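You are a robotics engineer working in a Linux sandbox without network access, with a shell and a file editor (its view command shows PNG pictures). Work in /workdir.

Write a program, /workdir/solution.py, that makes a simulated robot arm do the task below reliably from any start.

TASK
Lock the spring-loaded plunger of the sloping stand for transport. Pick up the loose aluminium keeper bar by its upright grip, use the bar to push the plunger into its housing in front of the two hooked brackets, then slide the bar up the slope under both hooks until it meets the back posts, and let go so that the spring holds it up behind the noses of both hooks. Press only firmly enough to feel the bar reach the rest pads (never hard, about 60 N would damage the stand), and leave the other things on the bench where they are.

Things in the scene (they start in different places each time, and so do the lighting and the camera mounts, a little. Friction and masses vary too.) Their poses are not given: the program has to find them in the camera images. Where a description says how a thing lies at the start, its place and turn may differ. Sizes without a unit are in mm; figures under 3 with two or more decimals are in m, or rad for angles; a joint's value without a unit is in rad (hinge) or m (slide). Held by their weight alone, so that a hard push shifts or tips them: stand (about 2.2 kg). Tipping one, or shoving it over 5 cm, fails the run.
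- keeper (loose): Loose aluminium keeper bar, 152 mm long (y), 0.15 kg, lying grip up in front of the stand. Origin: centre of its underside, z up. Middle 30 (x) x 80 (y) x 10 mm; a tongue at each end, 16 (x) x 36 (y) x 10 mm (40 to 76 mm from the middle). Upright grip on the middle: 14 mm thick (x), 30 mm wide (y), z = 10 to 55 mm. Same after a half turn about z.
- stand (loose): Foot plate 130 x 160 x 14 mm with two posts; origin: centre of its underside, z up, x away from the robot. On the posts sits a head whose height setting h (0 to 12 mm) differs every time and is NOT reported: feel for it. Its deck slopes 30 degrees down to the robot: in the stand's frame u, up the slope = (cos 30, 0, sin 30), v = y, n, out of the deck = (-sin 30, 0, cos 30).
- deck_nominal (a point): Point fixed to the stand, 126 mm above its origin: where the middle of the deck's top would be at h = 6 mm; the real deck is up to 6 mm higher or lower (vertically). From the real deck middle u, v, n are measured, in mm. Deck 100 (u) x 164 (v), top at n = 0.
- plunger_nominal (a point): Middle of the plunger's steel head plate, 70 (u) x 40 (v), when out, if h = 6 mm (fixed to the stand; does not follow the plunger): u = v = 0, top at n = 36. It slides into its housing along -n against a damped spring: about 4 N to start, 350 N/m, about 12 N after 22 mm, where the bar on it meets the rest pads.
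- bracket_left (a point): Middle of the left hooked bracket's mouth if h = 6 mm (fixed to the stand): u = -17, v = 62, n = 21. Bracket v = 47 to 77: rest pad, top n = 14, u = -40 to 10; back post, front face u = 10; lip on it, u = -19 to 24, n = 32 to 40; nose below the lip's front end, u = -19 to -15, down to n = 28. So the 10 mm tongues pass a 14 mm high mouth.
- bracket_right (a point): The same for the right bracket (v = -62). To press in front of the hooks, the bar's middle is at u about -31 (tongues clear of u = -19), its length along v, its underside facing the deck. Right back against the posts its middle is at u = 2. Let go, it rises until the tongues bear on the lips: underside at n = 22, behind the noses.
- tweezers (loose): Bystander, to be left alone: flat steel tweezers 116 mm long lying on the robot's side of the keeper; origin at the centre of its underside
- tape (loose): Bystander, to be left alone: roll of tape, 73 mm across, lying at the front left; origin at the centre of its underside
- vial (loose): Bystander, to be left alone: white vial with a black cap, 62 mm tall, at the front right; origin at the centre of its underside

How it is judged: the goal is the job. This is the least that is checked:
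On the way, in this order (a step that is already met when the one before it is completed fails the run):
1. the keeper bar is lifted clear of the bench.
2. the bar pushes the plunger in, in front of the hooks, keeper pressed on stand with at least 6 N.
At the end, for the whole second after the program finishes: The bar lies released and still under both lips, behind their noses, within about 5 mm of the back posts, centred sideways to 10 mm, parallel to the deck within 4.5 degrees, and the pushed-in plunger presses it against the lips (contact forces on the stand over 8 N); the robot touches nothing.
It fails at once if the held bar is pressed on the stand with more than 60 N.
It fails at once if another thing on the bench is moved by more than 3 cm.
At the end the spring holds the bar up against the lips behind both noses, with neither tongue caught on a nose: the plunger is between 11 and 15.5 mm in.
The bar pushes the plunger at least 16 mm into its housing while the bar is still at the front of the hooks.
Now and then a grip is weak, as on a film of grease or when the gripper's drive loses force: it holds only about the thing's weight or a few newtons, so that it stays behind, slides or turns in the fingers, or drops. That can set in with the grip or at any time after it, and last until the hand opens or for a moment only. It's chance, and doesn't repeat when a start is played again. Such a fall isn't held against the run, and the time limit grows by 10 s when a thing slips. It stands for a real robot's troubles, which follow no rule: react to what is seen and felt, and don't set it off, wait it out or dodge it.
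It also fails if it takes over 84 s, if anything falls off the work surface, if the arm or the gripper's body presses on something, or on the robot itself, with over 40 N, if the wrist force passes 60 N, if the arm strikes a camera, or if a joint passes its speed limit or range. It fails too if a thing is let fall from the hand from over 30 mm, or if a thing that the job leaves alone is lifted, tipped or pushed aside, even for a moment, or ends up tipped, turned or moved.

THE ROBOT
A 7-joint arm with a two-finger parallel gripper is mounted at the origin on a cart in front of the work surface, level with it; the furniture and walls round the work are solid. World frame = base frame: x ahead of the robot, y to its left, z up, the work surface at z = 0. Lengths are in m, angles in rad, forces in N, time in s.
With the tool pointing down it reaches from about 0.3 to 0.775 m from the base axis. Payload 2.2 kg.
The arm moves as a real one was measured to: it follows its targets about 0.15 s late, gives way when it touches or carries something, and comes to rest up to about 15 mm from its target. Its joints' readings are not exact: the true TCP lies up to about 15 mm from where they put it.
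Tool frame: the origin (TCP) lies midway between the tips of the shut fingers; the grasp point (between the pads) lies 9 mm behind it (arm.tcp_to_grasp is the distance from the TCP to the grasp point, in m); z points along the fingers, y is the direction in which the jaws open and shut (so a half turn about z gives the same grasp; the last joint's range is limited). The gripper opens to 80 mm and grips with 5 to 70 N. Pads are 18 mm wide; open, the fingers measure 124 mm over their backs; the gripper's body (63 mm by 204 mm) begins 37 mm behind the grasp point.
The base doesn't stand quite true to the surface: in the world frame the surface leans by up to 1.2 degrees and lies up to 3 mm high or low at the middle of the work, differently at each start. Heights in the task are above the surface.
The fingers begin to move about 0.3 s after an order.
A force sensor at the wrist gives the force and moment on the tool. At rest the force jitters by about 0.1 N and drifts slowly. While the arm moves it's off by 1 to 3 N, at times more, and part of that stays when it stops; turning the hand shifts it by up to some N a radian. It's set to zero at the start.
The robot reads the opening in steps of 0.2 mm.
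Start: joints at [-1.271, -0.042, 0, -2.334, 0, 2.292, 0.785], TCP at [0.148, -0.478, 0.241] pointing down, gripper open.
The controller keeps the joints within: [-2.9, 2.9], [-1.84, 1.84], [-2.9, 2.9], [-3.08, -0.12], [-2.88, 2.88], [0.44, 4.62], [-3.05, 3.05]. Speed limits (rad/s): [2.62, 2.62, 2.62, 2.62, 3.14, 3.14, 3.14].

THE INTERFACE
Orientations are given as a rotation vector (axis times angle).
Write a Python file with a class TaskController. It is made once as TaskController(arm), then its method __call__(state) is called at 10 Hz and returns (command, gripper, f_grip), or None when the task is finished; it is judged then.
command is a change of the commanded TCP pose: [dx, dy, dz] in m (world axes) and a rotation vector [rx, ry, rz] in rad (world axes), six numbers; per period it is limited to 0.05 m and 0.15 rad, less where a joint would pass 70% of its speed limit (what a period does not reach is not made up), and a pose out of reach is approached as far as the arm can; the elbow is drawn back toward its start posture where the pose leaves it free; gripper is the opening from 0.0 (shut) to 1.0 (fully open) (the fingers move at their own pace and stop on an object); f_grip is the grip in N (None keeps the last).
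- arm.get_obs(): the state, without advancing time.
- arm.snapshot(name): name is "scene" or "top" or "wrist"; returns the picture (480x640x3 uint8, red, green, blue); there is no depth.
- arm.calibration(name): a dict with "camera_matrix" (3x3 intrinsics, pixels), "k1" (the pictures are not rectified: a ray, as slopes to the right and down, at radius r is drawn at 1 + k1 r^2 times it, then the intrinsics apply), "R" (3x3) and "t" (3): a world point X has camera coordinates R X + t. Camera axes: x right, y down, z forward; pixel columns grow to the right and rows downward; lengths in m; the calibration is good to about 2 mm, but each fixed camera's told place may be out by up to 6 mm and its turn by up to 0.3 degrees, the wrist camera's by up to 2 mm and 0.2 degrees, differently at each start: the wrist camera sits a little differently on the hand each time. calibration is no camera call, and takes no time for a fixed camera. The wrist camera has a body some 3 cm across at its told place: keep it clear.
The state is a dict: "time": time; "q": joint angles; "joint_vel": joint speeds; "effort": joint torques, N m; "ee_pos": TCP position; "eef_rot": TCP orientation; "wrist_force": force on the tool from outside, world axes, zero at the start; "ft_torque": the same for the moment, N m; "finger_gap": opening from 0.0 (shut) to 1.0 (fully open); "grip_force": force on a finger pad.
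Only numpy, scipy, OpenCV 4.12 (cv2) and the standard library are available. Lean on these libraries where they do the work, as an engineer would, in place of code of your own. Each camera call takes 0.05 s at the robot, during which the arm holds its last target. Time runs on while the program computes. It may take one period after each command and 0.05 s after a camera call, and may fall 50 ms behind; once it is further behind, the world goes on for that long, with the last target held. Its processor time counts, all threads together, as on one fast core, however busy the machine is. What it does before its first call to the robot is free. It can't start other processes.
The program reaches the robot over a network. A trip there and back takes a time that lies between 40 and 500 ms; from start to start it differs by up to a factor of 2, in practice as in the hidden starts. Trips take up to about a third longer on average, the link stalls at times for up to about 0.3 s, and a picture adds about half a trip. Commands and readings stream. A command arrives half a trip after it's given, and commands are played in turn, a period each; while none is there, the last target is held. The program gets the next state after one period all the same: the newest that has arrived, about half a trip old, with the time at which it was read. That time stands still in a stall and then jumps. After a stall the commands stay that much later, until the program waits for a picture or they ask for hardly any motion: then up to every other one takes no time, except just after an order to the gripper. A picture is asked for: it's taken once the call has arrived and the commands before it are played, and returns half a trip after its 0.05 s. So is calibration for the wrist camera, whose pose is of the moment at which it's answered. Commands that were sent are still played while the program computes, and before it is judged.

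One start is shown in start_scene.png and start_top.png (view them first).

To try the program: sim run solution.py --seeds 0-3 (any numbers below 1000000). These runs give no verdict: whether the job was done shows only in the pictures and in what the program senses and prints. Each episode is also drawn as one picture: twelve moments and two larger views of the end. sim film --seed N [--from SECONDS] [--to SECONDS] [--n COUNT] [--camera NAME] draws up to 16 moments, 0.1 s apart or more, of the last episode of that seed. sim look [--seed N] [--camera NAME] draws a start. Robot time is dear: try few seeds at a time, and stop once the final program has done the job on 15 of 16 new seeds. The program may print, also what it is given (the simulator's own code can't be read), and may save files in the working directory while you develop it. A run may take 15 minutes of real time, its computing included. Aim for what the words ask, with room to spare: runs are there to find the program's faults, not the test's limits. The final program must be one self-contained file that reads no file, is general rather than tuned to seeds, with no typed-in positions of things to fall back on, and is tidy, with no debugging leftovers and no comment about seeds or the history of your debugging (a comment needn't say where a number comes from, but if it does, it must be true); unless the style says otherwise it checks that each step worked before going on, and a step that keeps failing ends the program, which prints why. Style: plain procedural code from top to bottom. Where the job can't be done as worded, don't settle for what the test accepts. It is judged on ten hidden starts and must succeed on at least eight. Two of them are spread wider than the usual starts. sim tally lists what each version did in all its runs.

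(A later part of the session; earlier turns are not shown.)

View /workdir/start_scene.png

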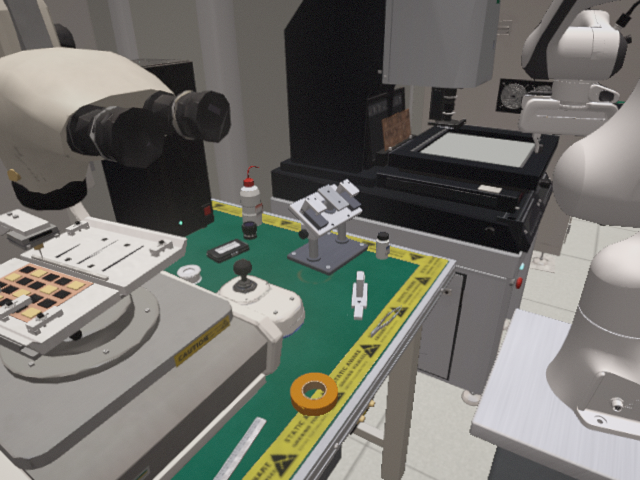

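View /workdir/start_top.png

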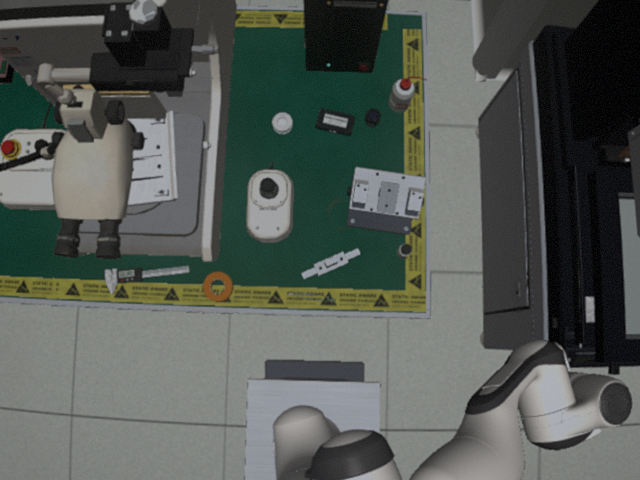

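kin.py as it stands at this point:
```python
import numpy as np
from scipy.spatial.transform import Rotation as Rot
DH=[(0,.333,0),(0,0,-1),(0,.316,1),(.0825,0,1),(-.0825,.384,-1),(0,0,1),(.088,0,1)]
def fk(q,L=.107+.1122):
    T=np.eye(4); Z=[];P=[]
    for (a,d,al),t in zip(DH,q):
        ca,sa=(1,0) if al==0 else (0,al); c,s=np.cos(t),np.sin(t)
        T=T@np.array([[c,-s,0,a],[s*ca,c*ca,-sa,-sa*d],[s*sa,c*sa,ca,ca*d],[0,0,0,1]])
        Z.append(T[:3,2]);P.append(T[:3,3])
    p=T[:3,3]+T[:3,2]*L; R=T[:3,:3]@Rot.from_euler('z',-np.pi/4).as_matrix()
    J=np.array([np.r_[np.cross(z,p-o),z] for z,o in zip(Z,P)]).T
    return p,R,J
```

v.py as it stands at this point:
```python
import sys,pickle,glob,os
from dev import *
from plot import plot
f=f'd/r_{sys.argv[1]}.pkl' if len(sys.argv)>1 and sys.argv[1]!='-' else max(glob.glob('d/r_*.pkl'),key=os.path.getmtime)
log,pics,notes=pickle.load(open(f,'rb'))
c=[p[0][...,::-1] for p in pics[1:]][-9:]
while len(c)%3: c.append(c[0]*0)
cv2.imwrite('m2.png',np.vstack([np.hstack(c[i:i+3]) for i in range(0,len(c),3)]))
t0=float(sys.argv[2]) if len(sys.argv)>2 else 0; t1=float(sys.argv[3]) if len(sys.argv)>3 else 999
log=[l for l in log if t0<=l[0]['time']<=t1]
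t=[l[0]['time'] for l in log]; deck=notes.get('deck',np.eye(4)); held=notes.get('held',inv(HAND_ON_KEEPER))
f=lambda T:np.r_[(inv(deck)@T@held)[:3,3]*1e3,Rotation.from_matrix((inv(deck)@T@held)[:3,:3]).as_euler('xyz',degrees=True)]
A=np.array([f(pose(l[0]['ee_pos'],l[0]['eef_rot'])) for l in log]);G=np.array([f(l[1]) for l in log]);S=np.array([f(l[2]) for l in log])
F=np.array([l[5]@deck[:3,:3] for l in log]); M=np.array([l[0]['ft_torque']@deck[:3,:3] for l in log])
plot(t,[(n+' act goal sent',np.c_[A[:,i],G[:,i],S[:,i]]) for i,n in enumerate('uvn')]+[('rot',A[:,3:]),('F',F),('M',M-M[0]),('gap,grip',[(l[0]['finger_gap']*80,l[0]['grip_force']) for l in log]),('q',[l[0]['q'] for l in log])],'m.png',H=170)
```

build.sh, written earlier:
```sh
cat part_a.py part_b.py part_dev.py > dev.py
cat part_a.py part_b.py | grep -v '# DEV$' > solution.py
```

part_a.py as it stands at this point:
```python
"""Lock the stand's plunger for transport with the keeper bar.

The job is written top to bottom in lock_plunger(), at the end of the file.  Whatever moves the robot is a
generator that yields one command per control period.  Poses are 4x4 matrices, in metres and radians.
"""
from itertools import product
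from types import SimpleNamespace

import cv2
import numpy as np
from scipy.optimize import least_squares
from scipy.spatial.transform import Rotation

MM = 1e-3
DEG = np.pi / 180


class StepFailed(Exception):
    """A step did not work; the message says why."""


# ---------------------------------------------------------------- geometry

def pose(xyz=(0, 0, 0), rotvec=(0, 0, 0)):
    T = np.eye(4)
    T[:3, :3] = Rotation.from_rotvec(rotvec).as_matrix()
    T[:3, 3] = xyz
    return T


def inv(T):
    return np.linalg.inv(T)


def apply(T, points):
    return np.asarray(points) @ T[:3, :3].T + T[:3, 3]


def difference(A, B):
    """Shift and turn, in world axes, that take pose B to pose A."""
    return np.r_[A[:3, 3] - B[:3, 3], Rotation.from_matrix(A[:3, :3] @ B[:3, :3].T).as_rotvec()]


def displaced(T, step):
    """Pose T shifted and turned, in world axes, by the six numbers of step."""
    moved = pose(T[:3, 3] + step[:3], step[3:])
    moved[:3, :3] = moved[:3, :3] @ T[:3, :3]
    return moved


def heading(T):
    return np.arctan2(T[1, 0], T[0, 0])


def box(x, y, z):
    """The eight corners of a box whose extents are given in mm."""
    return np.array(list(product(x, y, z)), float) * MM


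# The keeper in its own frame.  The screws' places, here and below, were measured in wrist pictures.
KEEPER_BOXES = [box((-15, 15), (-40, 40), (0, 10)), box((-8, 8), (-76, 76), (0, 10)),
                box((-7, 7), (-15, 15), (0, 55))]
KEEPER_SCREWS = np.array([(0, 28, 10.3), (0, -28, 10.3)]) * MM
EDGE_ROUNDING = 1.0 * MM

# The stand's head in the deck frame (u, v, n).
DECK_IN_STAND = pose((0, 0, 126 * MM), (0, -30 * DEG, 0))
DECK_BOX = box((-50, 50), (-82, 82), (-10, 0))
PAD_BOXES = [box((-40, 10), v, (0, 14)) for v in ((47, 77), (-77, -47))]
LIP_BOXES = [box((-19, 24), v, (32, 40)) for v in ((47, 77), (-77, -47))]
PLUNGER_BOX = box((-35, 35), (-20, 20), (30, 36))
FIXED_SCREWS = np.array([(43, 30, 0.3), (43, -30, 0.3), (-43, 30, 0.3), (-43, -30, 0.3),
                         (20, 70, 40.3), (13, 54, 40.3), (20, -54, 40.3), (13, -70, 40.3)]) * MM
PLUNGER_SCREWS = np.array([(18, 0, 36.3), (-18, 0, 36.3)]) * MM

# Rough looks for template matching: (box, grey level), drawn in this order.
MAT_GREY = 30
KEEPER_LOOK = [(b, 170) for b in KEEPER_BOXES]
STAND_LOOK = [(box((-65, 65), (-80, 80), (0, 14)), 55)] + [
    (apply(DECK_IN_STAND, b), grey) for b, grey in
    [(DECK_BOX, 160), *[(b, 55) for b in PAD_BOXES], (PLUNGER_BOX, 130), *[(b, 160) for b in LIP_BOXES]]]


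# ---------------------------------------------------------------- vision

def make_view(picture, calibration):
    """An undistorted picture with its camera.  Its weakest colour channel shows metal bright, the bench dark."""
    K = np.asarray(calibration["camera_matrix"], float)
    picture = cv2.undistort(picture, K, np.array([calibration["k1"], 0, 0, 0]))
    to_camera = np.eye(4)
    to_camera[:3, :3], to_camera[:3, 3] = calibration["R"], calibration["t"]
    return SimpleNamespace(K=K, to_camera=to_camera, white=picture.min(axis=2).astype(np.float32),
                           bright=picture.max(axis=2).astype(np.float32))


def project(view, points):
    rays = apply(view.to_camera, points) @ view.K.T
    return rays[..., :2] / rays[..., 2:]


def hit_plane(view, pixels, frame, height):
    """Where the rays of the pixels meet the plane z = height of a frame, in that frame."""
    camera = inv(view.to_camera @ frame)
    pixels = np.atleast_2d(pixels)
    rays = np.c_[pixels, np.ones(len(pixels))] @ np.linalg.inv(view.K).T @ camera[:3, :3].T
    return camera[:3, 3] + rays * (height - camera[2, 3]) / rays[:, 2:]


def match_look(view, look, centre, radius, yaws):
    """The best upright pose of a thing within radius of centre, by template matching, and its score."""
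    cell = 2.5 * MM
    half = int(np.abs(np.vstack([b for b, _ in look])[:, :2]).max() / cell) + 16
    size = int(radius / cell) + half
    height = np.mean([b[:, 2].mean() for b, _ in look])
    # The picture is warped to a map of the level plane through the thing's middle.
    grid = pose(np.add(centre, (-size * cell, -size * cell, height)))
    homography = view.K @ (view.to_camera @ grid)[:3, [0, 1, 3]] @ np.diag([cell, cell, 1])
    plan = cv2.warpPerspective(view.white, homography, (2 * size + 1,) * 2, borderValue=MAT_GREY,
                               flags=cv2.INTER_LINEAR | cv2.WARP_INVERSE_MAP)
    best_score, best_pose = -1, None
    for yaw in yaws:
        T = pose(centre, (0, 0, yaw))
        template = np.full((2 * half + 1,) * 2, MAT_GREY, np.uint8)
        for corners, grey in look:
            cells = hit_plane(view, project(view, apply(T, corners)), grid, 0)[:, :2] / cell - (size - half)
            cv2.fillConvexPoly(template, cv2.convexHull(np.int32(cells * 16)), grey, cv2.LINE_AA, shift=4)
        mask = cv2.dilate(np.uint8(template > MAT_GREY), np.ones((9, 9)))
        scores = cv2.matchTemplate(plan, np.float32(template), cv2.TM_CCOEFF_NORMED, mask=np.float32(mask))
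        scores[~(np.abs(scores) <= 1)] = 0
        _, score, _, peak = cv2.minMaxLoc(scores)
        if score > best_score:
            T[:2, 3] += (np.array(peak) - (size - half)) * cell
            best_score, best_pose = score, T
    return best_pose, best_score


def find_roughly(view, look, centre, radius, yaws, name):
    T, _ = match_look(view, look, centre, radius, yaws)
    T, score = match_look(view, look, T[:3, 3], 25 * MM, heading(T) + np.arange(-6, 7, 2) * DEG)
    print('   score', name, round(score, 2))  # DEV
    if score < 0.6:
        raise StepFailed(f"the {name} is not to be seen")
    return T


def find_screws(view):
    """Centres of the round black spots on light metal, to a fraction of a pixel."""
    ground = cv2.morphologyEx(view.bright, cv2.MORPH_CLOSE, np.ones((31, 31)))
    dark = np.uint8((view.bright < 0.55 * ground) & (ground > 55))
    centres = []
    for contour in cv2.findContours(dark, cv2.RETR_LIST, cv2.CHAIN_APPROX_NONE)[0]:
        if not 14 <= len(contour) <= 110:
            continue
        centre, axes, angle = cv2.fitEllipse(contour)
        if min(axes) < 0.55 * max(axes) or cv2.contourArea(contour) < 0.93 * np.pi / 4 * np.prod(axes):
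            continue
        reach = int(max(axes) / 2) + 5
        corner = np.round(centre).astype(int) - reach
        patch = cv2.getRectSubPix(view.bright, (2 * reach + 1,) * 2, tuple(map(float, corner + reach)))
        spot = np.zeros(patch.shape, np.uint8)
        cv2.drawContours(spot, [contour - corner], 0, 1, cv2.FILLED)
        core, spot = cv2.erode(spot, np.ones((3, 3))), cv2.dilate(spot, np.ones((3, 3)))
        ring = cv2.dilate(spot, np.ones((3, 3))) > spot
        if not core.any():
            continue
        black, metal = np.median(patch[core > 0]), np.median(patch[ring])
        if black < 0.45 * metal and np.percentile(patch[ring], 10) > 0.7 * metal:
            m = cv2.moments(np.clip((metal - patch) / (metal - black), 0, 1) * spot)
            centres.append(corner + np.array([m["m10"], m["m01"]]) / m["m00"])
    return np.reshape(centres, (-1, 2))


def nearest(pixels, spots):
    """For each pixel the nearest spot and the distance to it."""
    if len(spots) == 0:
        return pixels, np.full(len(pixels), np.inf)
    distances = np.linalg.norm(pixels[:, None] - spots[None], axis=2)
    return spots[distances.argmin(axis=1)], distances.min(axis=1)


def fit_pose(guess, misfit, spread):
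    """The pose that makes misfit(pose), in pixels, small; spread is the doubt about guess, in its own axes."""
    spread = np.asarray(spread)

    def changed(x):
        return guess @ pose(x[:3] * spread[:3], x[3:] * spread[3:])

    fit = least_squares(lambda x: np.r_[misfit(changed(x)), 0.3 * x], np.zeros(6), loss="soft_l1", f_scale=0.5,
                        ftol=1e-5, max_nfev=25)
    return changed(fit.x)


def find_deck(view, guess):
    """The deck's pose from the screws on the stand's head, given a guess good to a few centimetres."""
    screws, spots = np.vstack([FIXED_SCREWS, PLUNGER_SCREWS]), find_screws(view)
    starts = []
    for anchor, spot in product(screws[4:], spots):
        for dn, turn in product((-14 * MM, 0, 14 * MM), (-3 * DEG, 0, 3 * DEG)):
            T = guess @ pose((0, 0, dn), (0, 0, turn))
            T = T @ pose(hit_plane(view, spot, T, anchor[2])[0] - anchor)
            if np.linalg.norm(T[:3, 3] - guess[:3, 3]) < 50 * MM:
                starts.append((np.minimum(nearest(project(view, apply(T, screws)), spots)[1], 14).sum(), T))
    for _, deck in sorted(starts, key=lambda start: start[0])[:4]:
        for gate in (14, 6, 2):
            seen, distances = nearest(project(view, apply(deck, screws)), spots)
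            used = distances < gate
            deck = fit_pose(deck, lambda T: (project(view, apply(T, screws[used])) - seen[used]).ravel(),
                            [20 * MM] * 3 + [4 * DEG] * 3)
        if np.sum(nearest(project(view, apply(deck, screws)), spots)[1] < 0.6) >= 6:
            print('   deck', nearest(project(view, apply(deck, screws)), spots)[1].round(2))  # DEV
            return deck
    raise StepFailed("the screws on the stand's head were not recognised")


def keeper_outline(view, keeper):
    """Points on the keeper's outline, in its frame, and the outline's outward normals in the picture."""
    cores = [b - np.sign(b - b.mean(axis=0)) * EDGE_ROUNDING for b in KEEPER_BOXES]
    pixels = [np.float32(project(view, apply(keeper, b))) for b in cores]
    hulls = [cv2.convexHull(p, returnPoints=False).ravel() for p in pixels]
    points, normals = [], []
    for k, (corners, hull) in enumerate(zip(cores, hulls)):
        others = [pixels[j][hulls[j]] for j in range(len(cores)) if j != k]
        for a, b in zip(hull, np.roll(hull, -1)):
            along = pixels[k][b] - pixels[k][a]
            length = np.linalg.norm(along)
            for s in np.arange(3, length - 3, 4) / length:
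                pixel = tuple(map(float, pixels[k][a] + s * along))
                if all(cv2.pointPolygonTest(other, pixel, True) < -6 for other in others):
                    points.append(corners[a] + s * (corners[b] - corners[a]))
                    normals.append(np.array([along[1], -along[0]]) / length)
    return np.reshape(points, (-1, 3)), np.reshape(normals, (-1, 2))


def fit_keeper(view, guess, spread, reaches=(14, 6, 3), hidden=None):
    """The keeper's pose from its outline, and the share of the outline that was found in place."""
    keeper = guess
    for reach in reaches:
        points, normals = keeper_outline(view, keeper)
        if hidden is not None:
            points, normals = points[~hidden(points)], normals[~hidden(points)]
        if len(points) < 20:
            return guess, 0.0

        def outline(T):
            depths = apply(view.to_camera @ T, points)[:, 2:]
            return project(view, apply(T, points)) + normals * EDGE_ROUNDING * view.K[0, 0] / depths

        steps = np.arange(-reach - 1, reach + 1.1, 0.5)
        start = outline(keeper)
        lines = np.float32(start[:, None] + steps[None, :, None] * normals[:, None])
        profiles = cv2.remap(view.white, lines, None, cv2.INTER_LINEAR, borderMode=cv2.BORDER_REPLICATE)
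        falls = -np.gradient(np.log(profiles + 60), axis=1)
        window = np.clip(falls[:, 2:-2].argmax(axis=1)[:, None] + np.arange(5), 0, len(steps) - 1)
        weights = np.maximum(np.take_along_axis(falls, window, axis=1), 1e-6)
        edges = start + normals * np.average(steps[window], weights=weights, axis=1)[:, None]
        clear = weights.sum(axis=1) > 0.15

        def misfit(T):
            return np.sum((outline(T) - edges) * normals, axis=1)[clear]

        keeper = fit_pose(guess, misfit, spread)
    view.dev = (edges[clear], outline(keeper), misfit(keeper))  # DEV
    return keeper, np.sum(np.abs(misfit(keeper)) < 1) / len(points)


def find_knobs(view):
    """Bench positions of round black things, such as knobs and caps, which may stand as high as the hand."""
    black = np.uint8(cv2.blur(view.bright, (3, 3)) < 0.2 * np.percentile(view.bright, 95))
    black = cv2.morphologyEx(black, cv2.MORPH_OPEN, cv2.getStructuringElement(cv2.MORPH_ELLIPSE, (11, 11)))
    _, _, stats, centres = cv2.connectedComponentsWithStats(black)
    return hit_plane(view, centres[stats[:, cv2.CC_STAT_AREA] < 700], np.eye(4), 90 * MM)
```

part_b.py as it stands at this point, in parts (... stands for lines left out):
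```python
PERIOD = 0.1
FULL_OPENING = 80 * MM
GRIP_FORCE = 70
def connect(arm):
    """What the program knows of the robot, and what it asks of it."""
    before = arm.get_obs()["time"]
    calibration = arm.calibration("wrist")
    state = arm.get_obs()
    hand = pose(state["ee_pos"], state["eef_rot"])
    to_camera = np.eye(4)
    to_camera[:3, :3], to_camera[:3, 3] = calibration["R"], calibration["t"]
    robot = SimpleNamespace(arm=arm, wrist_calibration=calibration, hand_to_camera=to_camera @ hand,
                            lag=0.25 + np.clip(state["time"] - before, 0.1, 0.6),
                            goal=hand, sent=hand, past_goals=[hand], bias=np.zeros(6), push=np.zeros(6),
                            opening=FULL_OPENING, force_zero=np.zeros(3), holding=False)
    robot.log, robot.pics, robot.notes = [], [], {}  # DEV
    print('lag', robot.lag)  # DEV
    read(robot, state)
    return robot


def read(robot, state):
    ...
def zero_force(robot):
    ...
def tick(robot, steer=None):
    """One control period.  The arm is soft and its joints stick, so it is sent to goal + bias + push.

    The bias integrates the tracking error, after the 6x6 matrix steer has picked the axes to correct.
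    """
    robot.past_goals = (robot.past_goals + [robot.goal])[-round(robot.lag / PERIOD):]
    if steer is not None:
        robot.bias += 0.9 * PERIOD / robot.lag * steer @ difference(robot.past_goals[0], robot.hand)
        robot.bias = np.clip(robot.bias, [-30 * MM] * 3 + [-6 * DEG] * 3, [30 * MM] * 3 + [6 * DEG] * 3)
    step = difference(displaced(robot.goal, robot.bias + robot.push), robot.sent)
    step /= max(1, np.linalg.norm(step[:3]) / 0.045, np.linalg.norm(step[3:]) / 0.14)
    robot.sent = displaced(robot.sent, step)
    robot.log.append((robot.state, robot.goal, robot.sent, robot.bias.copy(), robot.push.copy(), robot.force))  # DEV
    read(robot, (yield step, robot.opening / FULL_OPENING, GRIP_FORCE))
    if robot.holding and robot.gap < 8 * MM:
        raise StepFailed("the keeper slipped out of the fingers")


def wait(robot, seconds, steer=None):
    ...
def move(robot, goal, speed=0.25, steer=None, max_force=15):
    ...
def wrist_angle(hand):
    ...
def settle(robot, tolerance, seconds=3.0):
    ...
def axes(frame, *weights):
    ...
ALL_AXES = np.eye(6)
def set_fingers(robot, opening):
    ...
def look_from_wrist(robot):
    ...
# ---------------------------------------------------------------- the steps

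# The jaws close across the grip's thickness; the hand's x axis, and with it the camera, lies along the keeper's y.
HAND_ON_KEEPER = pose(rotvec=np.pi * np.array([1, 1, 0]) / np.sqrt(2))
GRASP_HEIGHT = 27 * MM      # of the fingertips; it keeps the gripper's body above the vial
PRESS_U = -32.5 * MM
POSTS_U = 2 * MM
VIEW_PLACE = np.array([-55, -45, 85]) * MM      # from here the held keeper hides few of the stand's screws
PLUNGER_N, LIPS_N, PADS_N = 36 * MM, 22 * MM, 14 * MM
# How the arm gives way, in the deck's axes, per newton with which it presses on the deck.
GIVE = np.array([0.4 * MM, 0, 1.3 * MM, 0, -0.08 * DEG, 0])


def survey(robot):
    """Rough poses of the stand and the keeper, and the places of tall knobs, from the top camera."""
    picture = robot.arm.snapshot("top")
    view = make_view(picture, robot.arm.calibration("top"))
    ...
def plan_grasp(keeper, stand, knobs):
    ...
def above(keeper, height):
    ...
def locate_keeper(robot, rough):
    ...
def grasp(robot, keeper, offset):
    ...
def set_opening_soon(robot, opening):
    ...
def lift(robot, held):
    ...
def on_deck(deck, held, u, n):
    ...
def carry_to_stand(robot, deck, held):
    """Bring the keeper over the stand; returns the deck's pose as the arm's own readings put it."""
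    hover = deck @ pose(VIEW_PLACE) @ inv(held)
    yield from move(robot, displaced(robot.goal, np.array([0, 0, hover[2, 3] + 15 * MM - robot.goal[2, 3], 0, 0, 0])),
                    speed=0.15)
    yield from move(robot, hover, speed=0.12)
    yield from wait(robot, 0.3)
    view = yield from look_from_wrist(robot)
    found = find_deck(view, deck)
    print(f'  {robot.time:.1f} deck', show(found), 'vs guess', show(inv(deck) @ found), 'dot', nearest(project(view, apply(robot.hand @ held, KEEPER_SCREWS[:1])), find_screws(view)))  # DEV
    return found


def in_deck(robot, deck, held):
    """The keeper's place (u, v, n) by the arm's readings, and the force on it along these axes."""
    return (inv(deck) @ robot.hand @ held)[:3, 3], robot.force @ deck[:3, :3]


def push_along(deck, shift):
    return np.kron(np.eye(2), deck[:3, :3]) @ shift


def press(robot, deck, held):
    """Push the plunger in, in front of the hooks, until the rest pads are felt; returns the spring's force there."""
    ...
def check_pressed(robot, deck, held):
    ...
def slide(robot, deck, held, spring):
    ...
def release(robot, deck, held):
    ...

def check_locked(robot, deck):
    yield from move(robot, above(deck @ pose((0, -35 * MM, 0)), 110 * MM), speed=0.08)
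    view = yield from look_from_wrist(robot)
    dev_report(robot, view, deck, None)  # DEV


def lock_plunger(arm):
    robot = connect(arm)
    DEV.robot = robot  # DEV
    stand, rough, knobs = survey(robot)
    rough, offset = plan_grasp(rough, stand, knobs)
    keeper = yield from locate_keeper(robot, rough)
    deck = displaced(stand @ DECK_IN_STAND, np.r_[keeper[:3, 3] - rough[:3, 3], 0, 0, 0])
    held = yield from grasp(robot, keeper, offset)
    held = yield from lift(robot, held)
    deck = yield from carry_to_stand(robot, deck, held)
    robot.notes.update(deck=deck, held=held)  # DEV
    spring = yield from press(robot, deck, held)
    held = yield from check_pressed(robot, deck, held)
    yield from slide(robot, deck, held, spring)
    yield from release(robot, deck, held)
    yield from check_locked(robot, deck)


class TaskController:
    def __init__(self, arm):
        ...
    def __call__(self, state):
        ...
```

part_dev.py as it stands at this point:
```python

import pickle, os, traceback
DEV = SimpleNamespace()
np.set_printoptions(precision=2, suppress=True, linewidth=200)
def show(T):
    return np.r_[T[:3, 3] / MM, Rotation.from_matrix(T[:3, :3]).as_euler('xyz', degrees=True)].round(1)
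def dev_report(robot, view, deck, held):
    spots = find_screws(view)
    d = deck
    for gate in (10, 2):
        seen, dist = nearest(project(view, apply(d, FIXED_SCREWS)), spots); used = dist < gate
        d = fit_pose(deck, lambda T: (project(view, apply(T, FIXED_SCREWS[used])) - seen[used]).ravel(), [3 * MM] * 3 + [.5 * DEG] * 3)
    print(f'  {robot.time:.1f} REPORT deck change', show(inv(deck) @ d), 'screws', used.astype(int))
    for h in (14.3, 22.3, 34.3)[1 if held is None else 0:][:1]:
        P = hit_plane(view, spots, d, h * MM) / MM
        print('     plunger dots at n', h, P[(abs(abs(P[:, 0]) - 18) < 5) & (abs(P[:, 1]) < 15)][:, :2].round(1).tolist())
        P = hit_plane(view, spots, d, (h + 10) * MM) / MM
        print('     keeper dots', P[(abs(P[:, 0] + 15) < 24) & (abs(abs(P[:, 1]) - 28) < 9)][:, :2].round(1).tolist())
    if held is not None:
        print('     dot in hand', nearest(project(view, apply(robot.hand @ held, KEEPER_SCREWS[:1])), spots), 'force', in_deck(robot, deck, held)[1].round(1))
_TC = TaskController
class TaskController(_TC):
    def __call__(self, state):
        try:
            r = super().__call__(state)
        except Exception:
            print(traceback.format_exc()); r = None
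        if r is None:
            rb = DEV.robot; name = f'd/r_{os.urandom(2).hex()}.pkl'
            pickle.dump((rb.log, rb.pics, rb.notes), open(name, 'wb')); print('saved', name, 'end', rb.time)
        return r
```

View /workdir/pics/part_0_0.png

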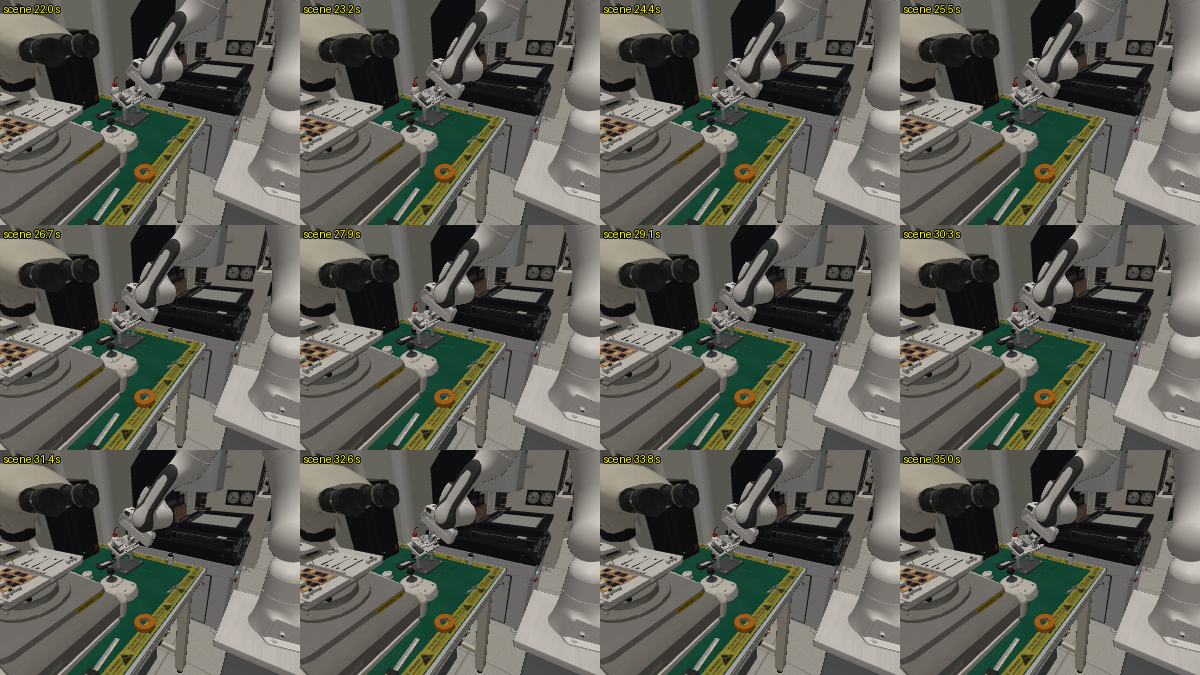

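```bash
cd /workdir; cat > a5.py <<'E'
import pickle,numpy as np,glob
from kin import *
from dev import difference,pose
np.set_printoptions(precision=2,suppress=True,linewidth=200)
log,pics,notes=pickle.load(open('d/r_e5d9.pkl','rb'))
def frames(q):
    T=np.eye(4); out=[]
    for (a,d,al),t in zip(DH,q):
        ca,sa=(1,0) if al==0 else (0,al); c,s=np.cos(t),np.sin(t)
        T=T@np.array([[c,-s,0,a],[s*ca,c*ca,-sa,-sa*d],[s*sa,c*sa,ca,ca*d],[0,0,0,1]]); out.append(T)
    return out
def G(q):
    F=frames(q); Y=np.zeros((7,28)); g=np.array([0,0,1.])
    for j in range(7):
        for i in range(j,7):
            z=F[j][:3,2]; Y[j,4*i+3]=np.cross(z,F[i][:3,3]-F[j][:3,3])@g
            for k in range(3): Y[j,4*i+k]=np.cross(z,F[i][:3,k])@g
    return Y
for lag in range(2,6):
  A=[];b=[]
  for i in range(60,len(log)):
    st=log[i][0]
    if abs(st['time']-log[i-6][0]['time']-.6)>.1 or np.abs(st['joint_vel']).max()>.12: continue
    _,_,J=fk(st['q']); e=difference(log[i-lag][2],pose(st['ee_pos'],st['eef_rot'])); dq=np.linalg.pinv(J)@e; v=J@st['joint_vel']
    N=np.eye(7)-np.linalg.pinv(J)@J
    Kq=np.array([40,30,50,25,35,25,10.]); nv=np.linalg.svd(J)[2][-1]*Kq; nv/=np.linalg.norm(nv); P=np.eye(7)-np.outer(nv,nv)
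    A.append(P@np.c_[J[:3].T@e[:3],J[3:].T@e[3:],Kq*dq,-J[:3].T@v[:3],-st['joint_vel'],G(st['q'])]); b.append(P@st['effort'])
  A=np.vstack(A);b=np.concatenate(b); x=np.linalg.lstsq(A,b,rcond=1e-6)[0]; print(lag,x[:5],(A@x-b).std())
E
python3 a5.py
```

```text
2 [454.22   3.59   0.64 104.89   1.32] 0.6396983509746961
3 [559.62   2.64   0.75  86.74   3.9 ] 0.49425855296020405
4 [628.79   0.81   0.86  44.19   4.97] 0.3913678139785192
5 [649.59  -0.84   0.94 -11.48   4.09] 0.3824802010006373
```

```bash
cd /workdir; python3 - <<'E'
import re
s=open('part_a.py').read()
i=s.index('def find_deck'); j=s.index('def keeper_outline')
s=s[:i]+'''def find_deck(view, guess, screws, tries, spread, enough):
    """The deck's pose from the screws on the stand's head.

    Matching starts from the guess, raised and turned by each of tries and shifted over the bench to put one
    screw on one spot.  spread is the doubt about the guess in the stand's axes.
    """
    spots, screws = find_screws(view), apply(DECK_IN_STAND, screws)
    stand, starts = guess @ inv(DECK_IN_STAND), []
    for (rise, turn), anchor, spot in product(tries, screws[4:], spots):
        T = stand @ pose((0, 0, rise), (0, 0, turn))
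        shift = hit_plane(view, spot, T, anchor[2])[0] - anchor
        if np.linalg.norm(shift) < 50 * MM:
            T = T @ pose(shift)
            starts.append((np.minimum(nearest(project(view, apply(T, screws)), spots)[1], 14).sum(), T))
    for _, T in sorted(starts, key=lambda start: start[0])[:4]:
        for gate in (14, 6, 2):
            seen, distances = nearest(project(view, apply(T, screws)), spots)
            used = distances < gate
            T = fit_pose(guess, lambda D: (project(view, apply(D @ inv(DECK_IN_STAND), screws[used])) - seen[used]).ravel(),
                         spread) @ inv(DECK_IN_STAND)
        if np.sum(nearest(project(view, apply(T, screws)), spots)[1] < 0.8) >= enough:
            return T @ DECK_IN_STAND
    raise StepFailed("the screws on the stand's head were not recognised")


'''+s[j:]
# work in a level frame at the deck's middle
i=s.index('    spots, screws = find_screws(view), apply'); j=s.index('def keeper_outline')
s=s[:i]+'''    spots, screws = find_screws(view), apply(SLOPE, screws)
    level, starts = guess @ inv(SLOPE), []
    for (rise, turn), anchor, spot in product(tries, screws[4:], spots):
        T = level @ pose((0, 0, rise), (0, 0, turn))
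        shift = hit_plane(view, spot, T, anchor[2])[0] - anchor
        if np.linalg.norm(shift) < 50 * MM:
            T = T @ pose(shift)
            starts.append((np.minimum(nearest(project(view, apply(T, screws)), spots)[1], 14).sum(), T))
    for _, T in sorted(starts, key=lambda start: start[0])[:4]:
        for gate in (14, 6, 2):
            seen, distances = nearest(project(view, apply(T, screws)), spots)
            used = distances < gate
            T = fit_pose(level, lambda L: (project(view, apply(L, screws[used])) - seen[used]).ravel(), spread)
        if np.sum(nearest(project(view, apply(T, screws)), spots)[1] < 0.8) >= enough:
            return T @ SLOPE
    raise StepFailed("the screws on the stand's head were not recognised")


'''+s[j:]
s=s.replace("DECK_IN_STAND = pose((0, 0, 126 * MM), (0, -30 * DEG, 0))","SLOPE = pose(rotvec=(0, -30 * DEG, 0))\nDECK_IN_STAND = pose((0, 0, 126 * MM)) @ SLOPE")
open('part_a.py','w').write(s)

s=open('part_b.py').read()
s=s.replace("lag=0.25 + np.clip(state[\"time\"] - before, 0.1, 0.6)","lag=0.3 + 1.2 * np.clip(state[\"time\"] - before, 0.1, 0.5)")
s=s.replace("0.9 * PERIOD / robot.lag * steer","0.65 * PERIOD / robot.lag * steer")
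s=s.replace("[-55, -45, 85]","[-55, -30, 90]")
s=s.replace("GIVE = np.array([0.4 * MM, 0, 1.3 * MM, 0, -0.08 * DEG, 0])","GIVE = np.array([0.2 * MM, 0, 0.95 * MM, 0, -0.06 * DEG, 0])")
s=s.replace("found = find_deck(view, deck)","found = find_deck(view, deck, np.vstack([FIXED_SCREWS, PLUNGER_SCREWS]),\n                      list(product((-12 * MM, 0, 12 * MM), (-3 * DEG, 0, 3 * DEG))), [20 * MM] * 3 + [3 * DEG] * 3, 6)")
i=s.index('def push_along'); j=s.index('def lock_plunger')
s=s[:i]+'''def aim(robot, deck, held, u, n, v=0):
    """Set the goal for the keeper, with the push that the plunger's spring takes at that height."""
    spring = np.interp(n, [PADS_N, PLUNGER_N, PLUNGER_N + 3 * MM], [11.7, 4, 0])
    robot.goal = deck @ pose((u, v, n)) @ inv(held)
    robot.push = np.kron(np.eye(2), deck[:3, :3]) @ GIVE * -spring


def follow_stand(robot, deck, held):
    """Look where the stand is now: it slides over the bench easily."""
    view = yield from look_from_wrist(robot)
    new = find_deck(view, deck, FIXED_SCREWS, [(0, 0)], [10 * MM, 10 * MM, 1 * MM, 0.2 * DEG, 0.2 * DEG, 2 * DEG], 3)
    print(f'  {robot.time:.1f} stand moved', show(SLOPE @ inv(deck) @ new @ inv(SLOPE)), 'bar', show(inv(new) @ robot.hand @ held), 'F', in_deck(robot, new, held)[1].round(1), 'dot', nearest(project(view, apply(robot.hand @ held, KEEPER_SCREWS[:1])), find_screws(view))[1], 'plunger', dev_plunger(view, new))  # DEV
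    return new, view


def press(robot, deck, held):
    """Push the plunger in, in front of the hooks, until the rest pads are felt."""
    sideways = axes(deck, 1, 1, 0, 1, 1, 1)
    yield from move(robot, on_deck(deck, held, PRESS_U, 72 * MM), speed=0.04)
    yield from wait(robot, robot.lag)
    zero_force(robot)
    n, trace = 72 * MM, []
    while n > PADS_N - 30 * MM:
        place, force = in_deck(robot, deck, held)
        trace.append((place[2], force[2]))
        knee = next(f for height, f in trace if height < place[2] + 1 * MM)
        if force[2] > max(min(knee, 13), 10) + 3 and place[2] > trace[-4][0] - 0.6 * MM or force[2] > 22:
            break
        n -= PERIOD * (13 * MM if n > 22 * MM else 7 * MM if n > PADS_N else 5 * MM)
        aim(robot, deck, held, PRESS_U, n)
        yield from tick(robot, ALL_AXES if n > PADS_N else sideways)
    else:
        raise StepFailed("the rest pads were not felt")
    print(f'  {robot.time:.1f} pads', show(inv(deck) @ robot.hand @ held), force.round(1), 'knee', round(knee, 1), 'n', round(n / MM, 1))  # DEV
    aim(robot, deck, held, PRESS_U, PADS_N + 1 * MM)
    yield from tick(robot)


def glide(robot, deck, held, u, n, speed):
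    u0, _, n0 = (inv(deck) @ robot.goal @ held)[:3, 3]
    for s in np.linspace(0, 1, max(3, round(abs(u - u0) / speed / PERIOD)) + 1)[1:]:
        aim(robot, deck, held, u0 + s * (u - u0), n0 + s * (n - n0))
        yield from tick(robot, ALL_AXES)
    yield from wait(robot, robot.lag, ALL_AXES)


def slide(robot, deck, held):
    for u, n in [(-24, 16), (-14, 16), (-3, 16), (3, 18)]:
        yield from glide(robot, deck, held, u * MM, n * MM, 10 * MM)
        deck, view = yield from follow_stand(robot, deck, held)
    if in_deck(robot, deck, held)[0][0] < -3 * MM:
        raise StepFailed("stuck")
    return deck


def release(robot, deck, held):
    """Let the spring raise the keeper to the lips, open the fingers and draw back."""
    u, _, n = (inv(deck) @ robot.goal @ held)[:3, 3]
    for s in np.linspace(0, 1, 15):
        aim(robot, deck, held, u, n + s * (LIPS_N - n))
        robot.push *= 1 - s
        yield from tick(robot, axes(deck, 0, 1, 0, 1, 1, 1))
    yield from wait(robot, robot.lag)
    print(f'  {robot.time:.1f} lips', show(inv(deck) @ robot.hand @ held), in_deck(robot, deck, held)[1].round(1))  # DEV
    robot.holding = False
    yield from set_fingers(robot, 44 * MM)
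    yield from move(robot, on_deck(deck, held, POSTS_U, 75 * MM), speed=0.06)


def check_locked(robot, deck):
    yield from move(robot, above(deck @ pose((-10 * MM, -35 * MM, 0)), 120 * MM), speed=0.08)
    view = yield from look_from_wrist(robot)
    deck = find_deck(view, deck, FIXED_SCREWS, [(0, 0)], [10 * MM, 10 * MM, 3 * MM, 1 * DEG, 1 * DEG, 2 * DEG], 5)
    P = hit_plane(view, find_screws(view), deck, 32.3 * MM) / MM
    print('  FINAL keeper dots', P[(abs(P[:, 0] + 10) < 24) & (abs(abs(P[:, 1]) - 28) < 9)][:, :2].round(1).tolist(), 'plunger', dev_plunger(view, deck))  # DEV


'''+s[j:]
s=s.replace('''    spring = yield from press(robot, deck, held)
    held = yield from check_pressed(robot, deck, held)
    yield from slide(robot, deck, held, spring)
''','''    yield from press(robot, deck, held)
    deck, view = yield from follow_stand(robot, deck, held)
    deck = yield from slide(robot, deck, held)
''')
open('part_b.py','w').write(s)
s=open('part_dev.py').read()
i=s.index('def dev_report'); j=s.index('_TC = ')
s=s[:i]+'''def dev_plunger(view, deck):
    spots = find_screws(view); out = []
    for u in (18, -18):
        ns = np.arange(10, 38, .1)
        d = nearest(project(view, apply(deck, np.c_[ns * 0 + u, ns * 0, ns + .3] * MM)), spots)[1]
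        if d.min() < 2: out.append(round(float(ns[d.argmin()]), 1))
    return out
'''+s[j:]
open('part_dev.py','w').write(s)
E
sh build.sh; sim run dev.py --seeds 0; python3 v.py - 14
```

View /workdir/m.png

View /workdir/m2.png

```text
seed 0: ran (38.52 s, 0.91 s of it while the program computed)
  peaks (forces smoothed over 0.04 s; joint_speed as a share of its limit): {'wrist_N': 14.4, 'joint_speed': 0.4}
  printed:
    lag 0.47004
       score stand 0.94
       score keeper 0.94
      grasp clearance 68 shift 0.0 twist 0 yaw 28
       score keeper 0.91
      4.2 keeper [ 458.5 -103.6    8.1    1.1   -0.3  -62.7] share 0.97 vs top [ 5.5  0.9  8.1  1.1 -0.3 -0.7]
      6.6 settled [-1.3 -1.7  1.3  0.2 -0.2  0.8]
      9.4 held [ 0.   1.  28.  -0.2  0.   0. ] change [ 0.7  1.8 -0.9 -0.8  0.1  0. ] share 0.88 dot (array([[318.22, 256.05]]), array([0.53]))
      13.9 deck [657.5 -92.  141.6   0.5 -30.5  -2.4] vs guess [ 0.7  2.4  8.3  0.3 -0.5 -0.4] dot (array([[317.99, 255.81]]), array([0.76]))
      20.7 pads [-32.7  -0.1  14.2  -0.1   0.1   0. ] [-2.5  1.6 14.9] knee 10.9 n 12.1
      21.7 stand moved [ 0.4  0.9 -0.3  0.   0.   0.2] bar [-31.8  -1.2  14.2  -0.3  -0.1  -0.2] F [-2.5  1.5 13.8] dot [0.68] plunger [13.6]
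      24.1 stand moved [-0.1  0.2 -0.1  0.  -0.1  0. ] bar [-20.2  -1.2  15.6  -0.3  -1.   -0. ] F [-2.2 -0.5 10.2] dot [0.79] plunger [15.0]
      26.6 stand moved [-0.1 -0.1 -0.2  0.   0.  -0. ] bar [-11.6   0.2  16.5   0.3  -0.1  -0.1] F [-1.4 -0.9 10.2] dot [0.43] plunger [15.8]
      29.3 stand moved [-0.  -0.1  0.  -0.   0.  -0. ] bar [-0.1  1.  15.7  0.   0.   0.1] F [-1.8  0.5 10.3] dot [0.51] plunger [15.2, 15.2]
      31.3 stand moved [ 0.1 -0.1  0.  -0.  -0.  -0. ] bar [ 2.   0.7 16.1  0.1  0.2  0. ] F [-3.3  1.3 11. ] dot [0.56] plunger [15.4]
      33.3 lips [ 6.2  0.1 20.1 -0.1 -0.3  0.1] [-3.9  1.   5.2]
      FINAL keeper dots [[2.0, 28.8]] plunger [21.7]
    saved d/r_af0c.pkl end 37.0083
seed 0 drawn, picture: /workdir/pics/film_5_0.png
1 run
```

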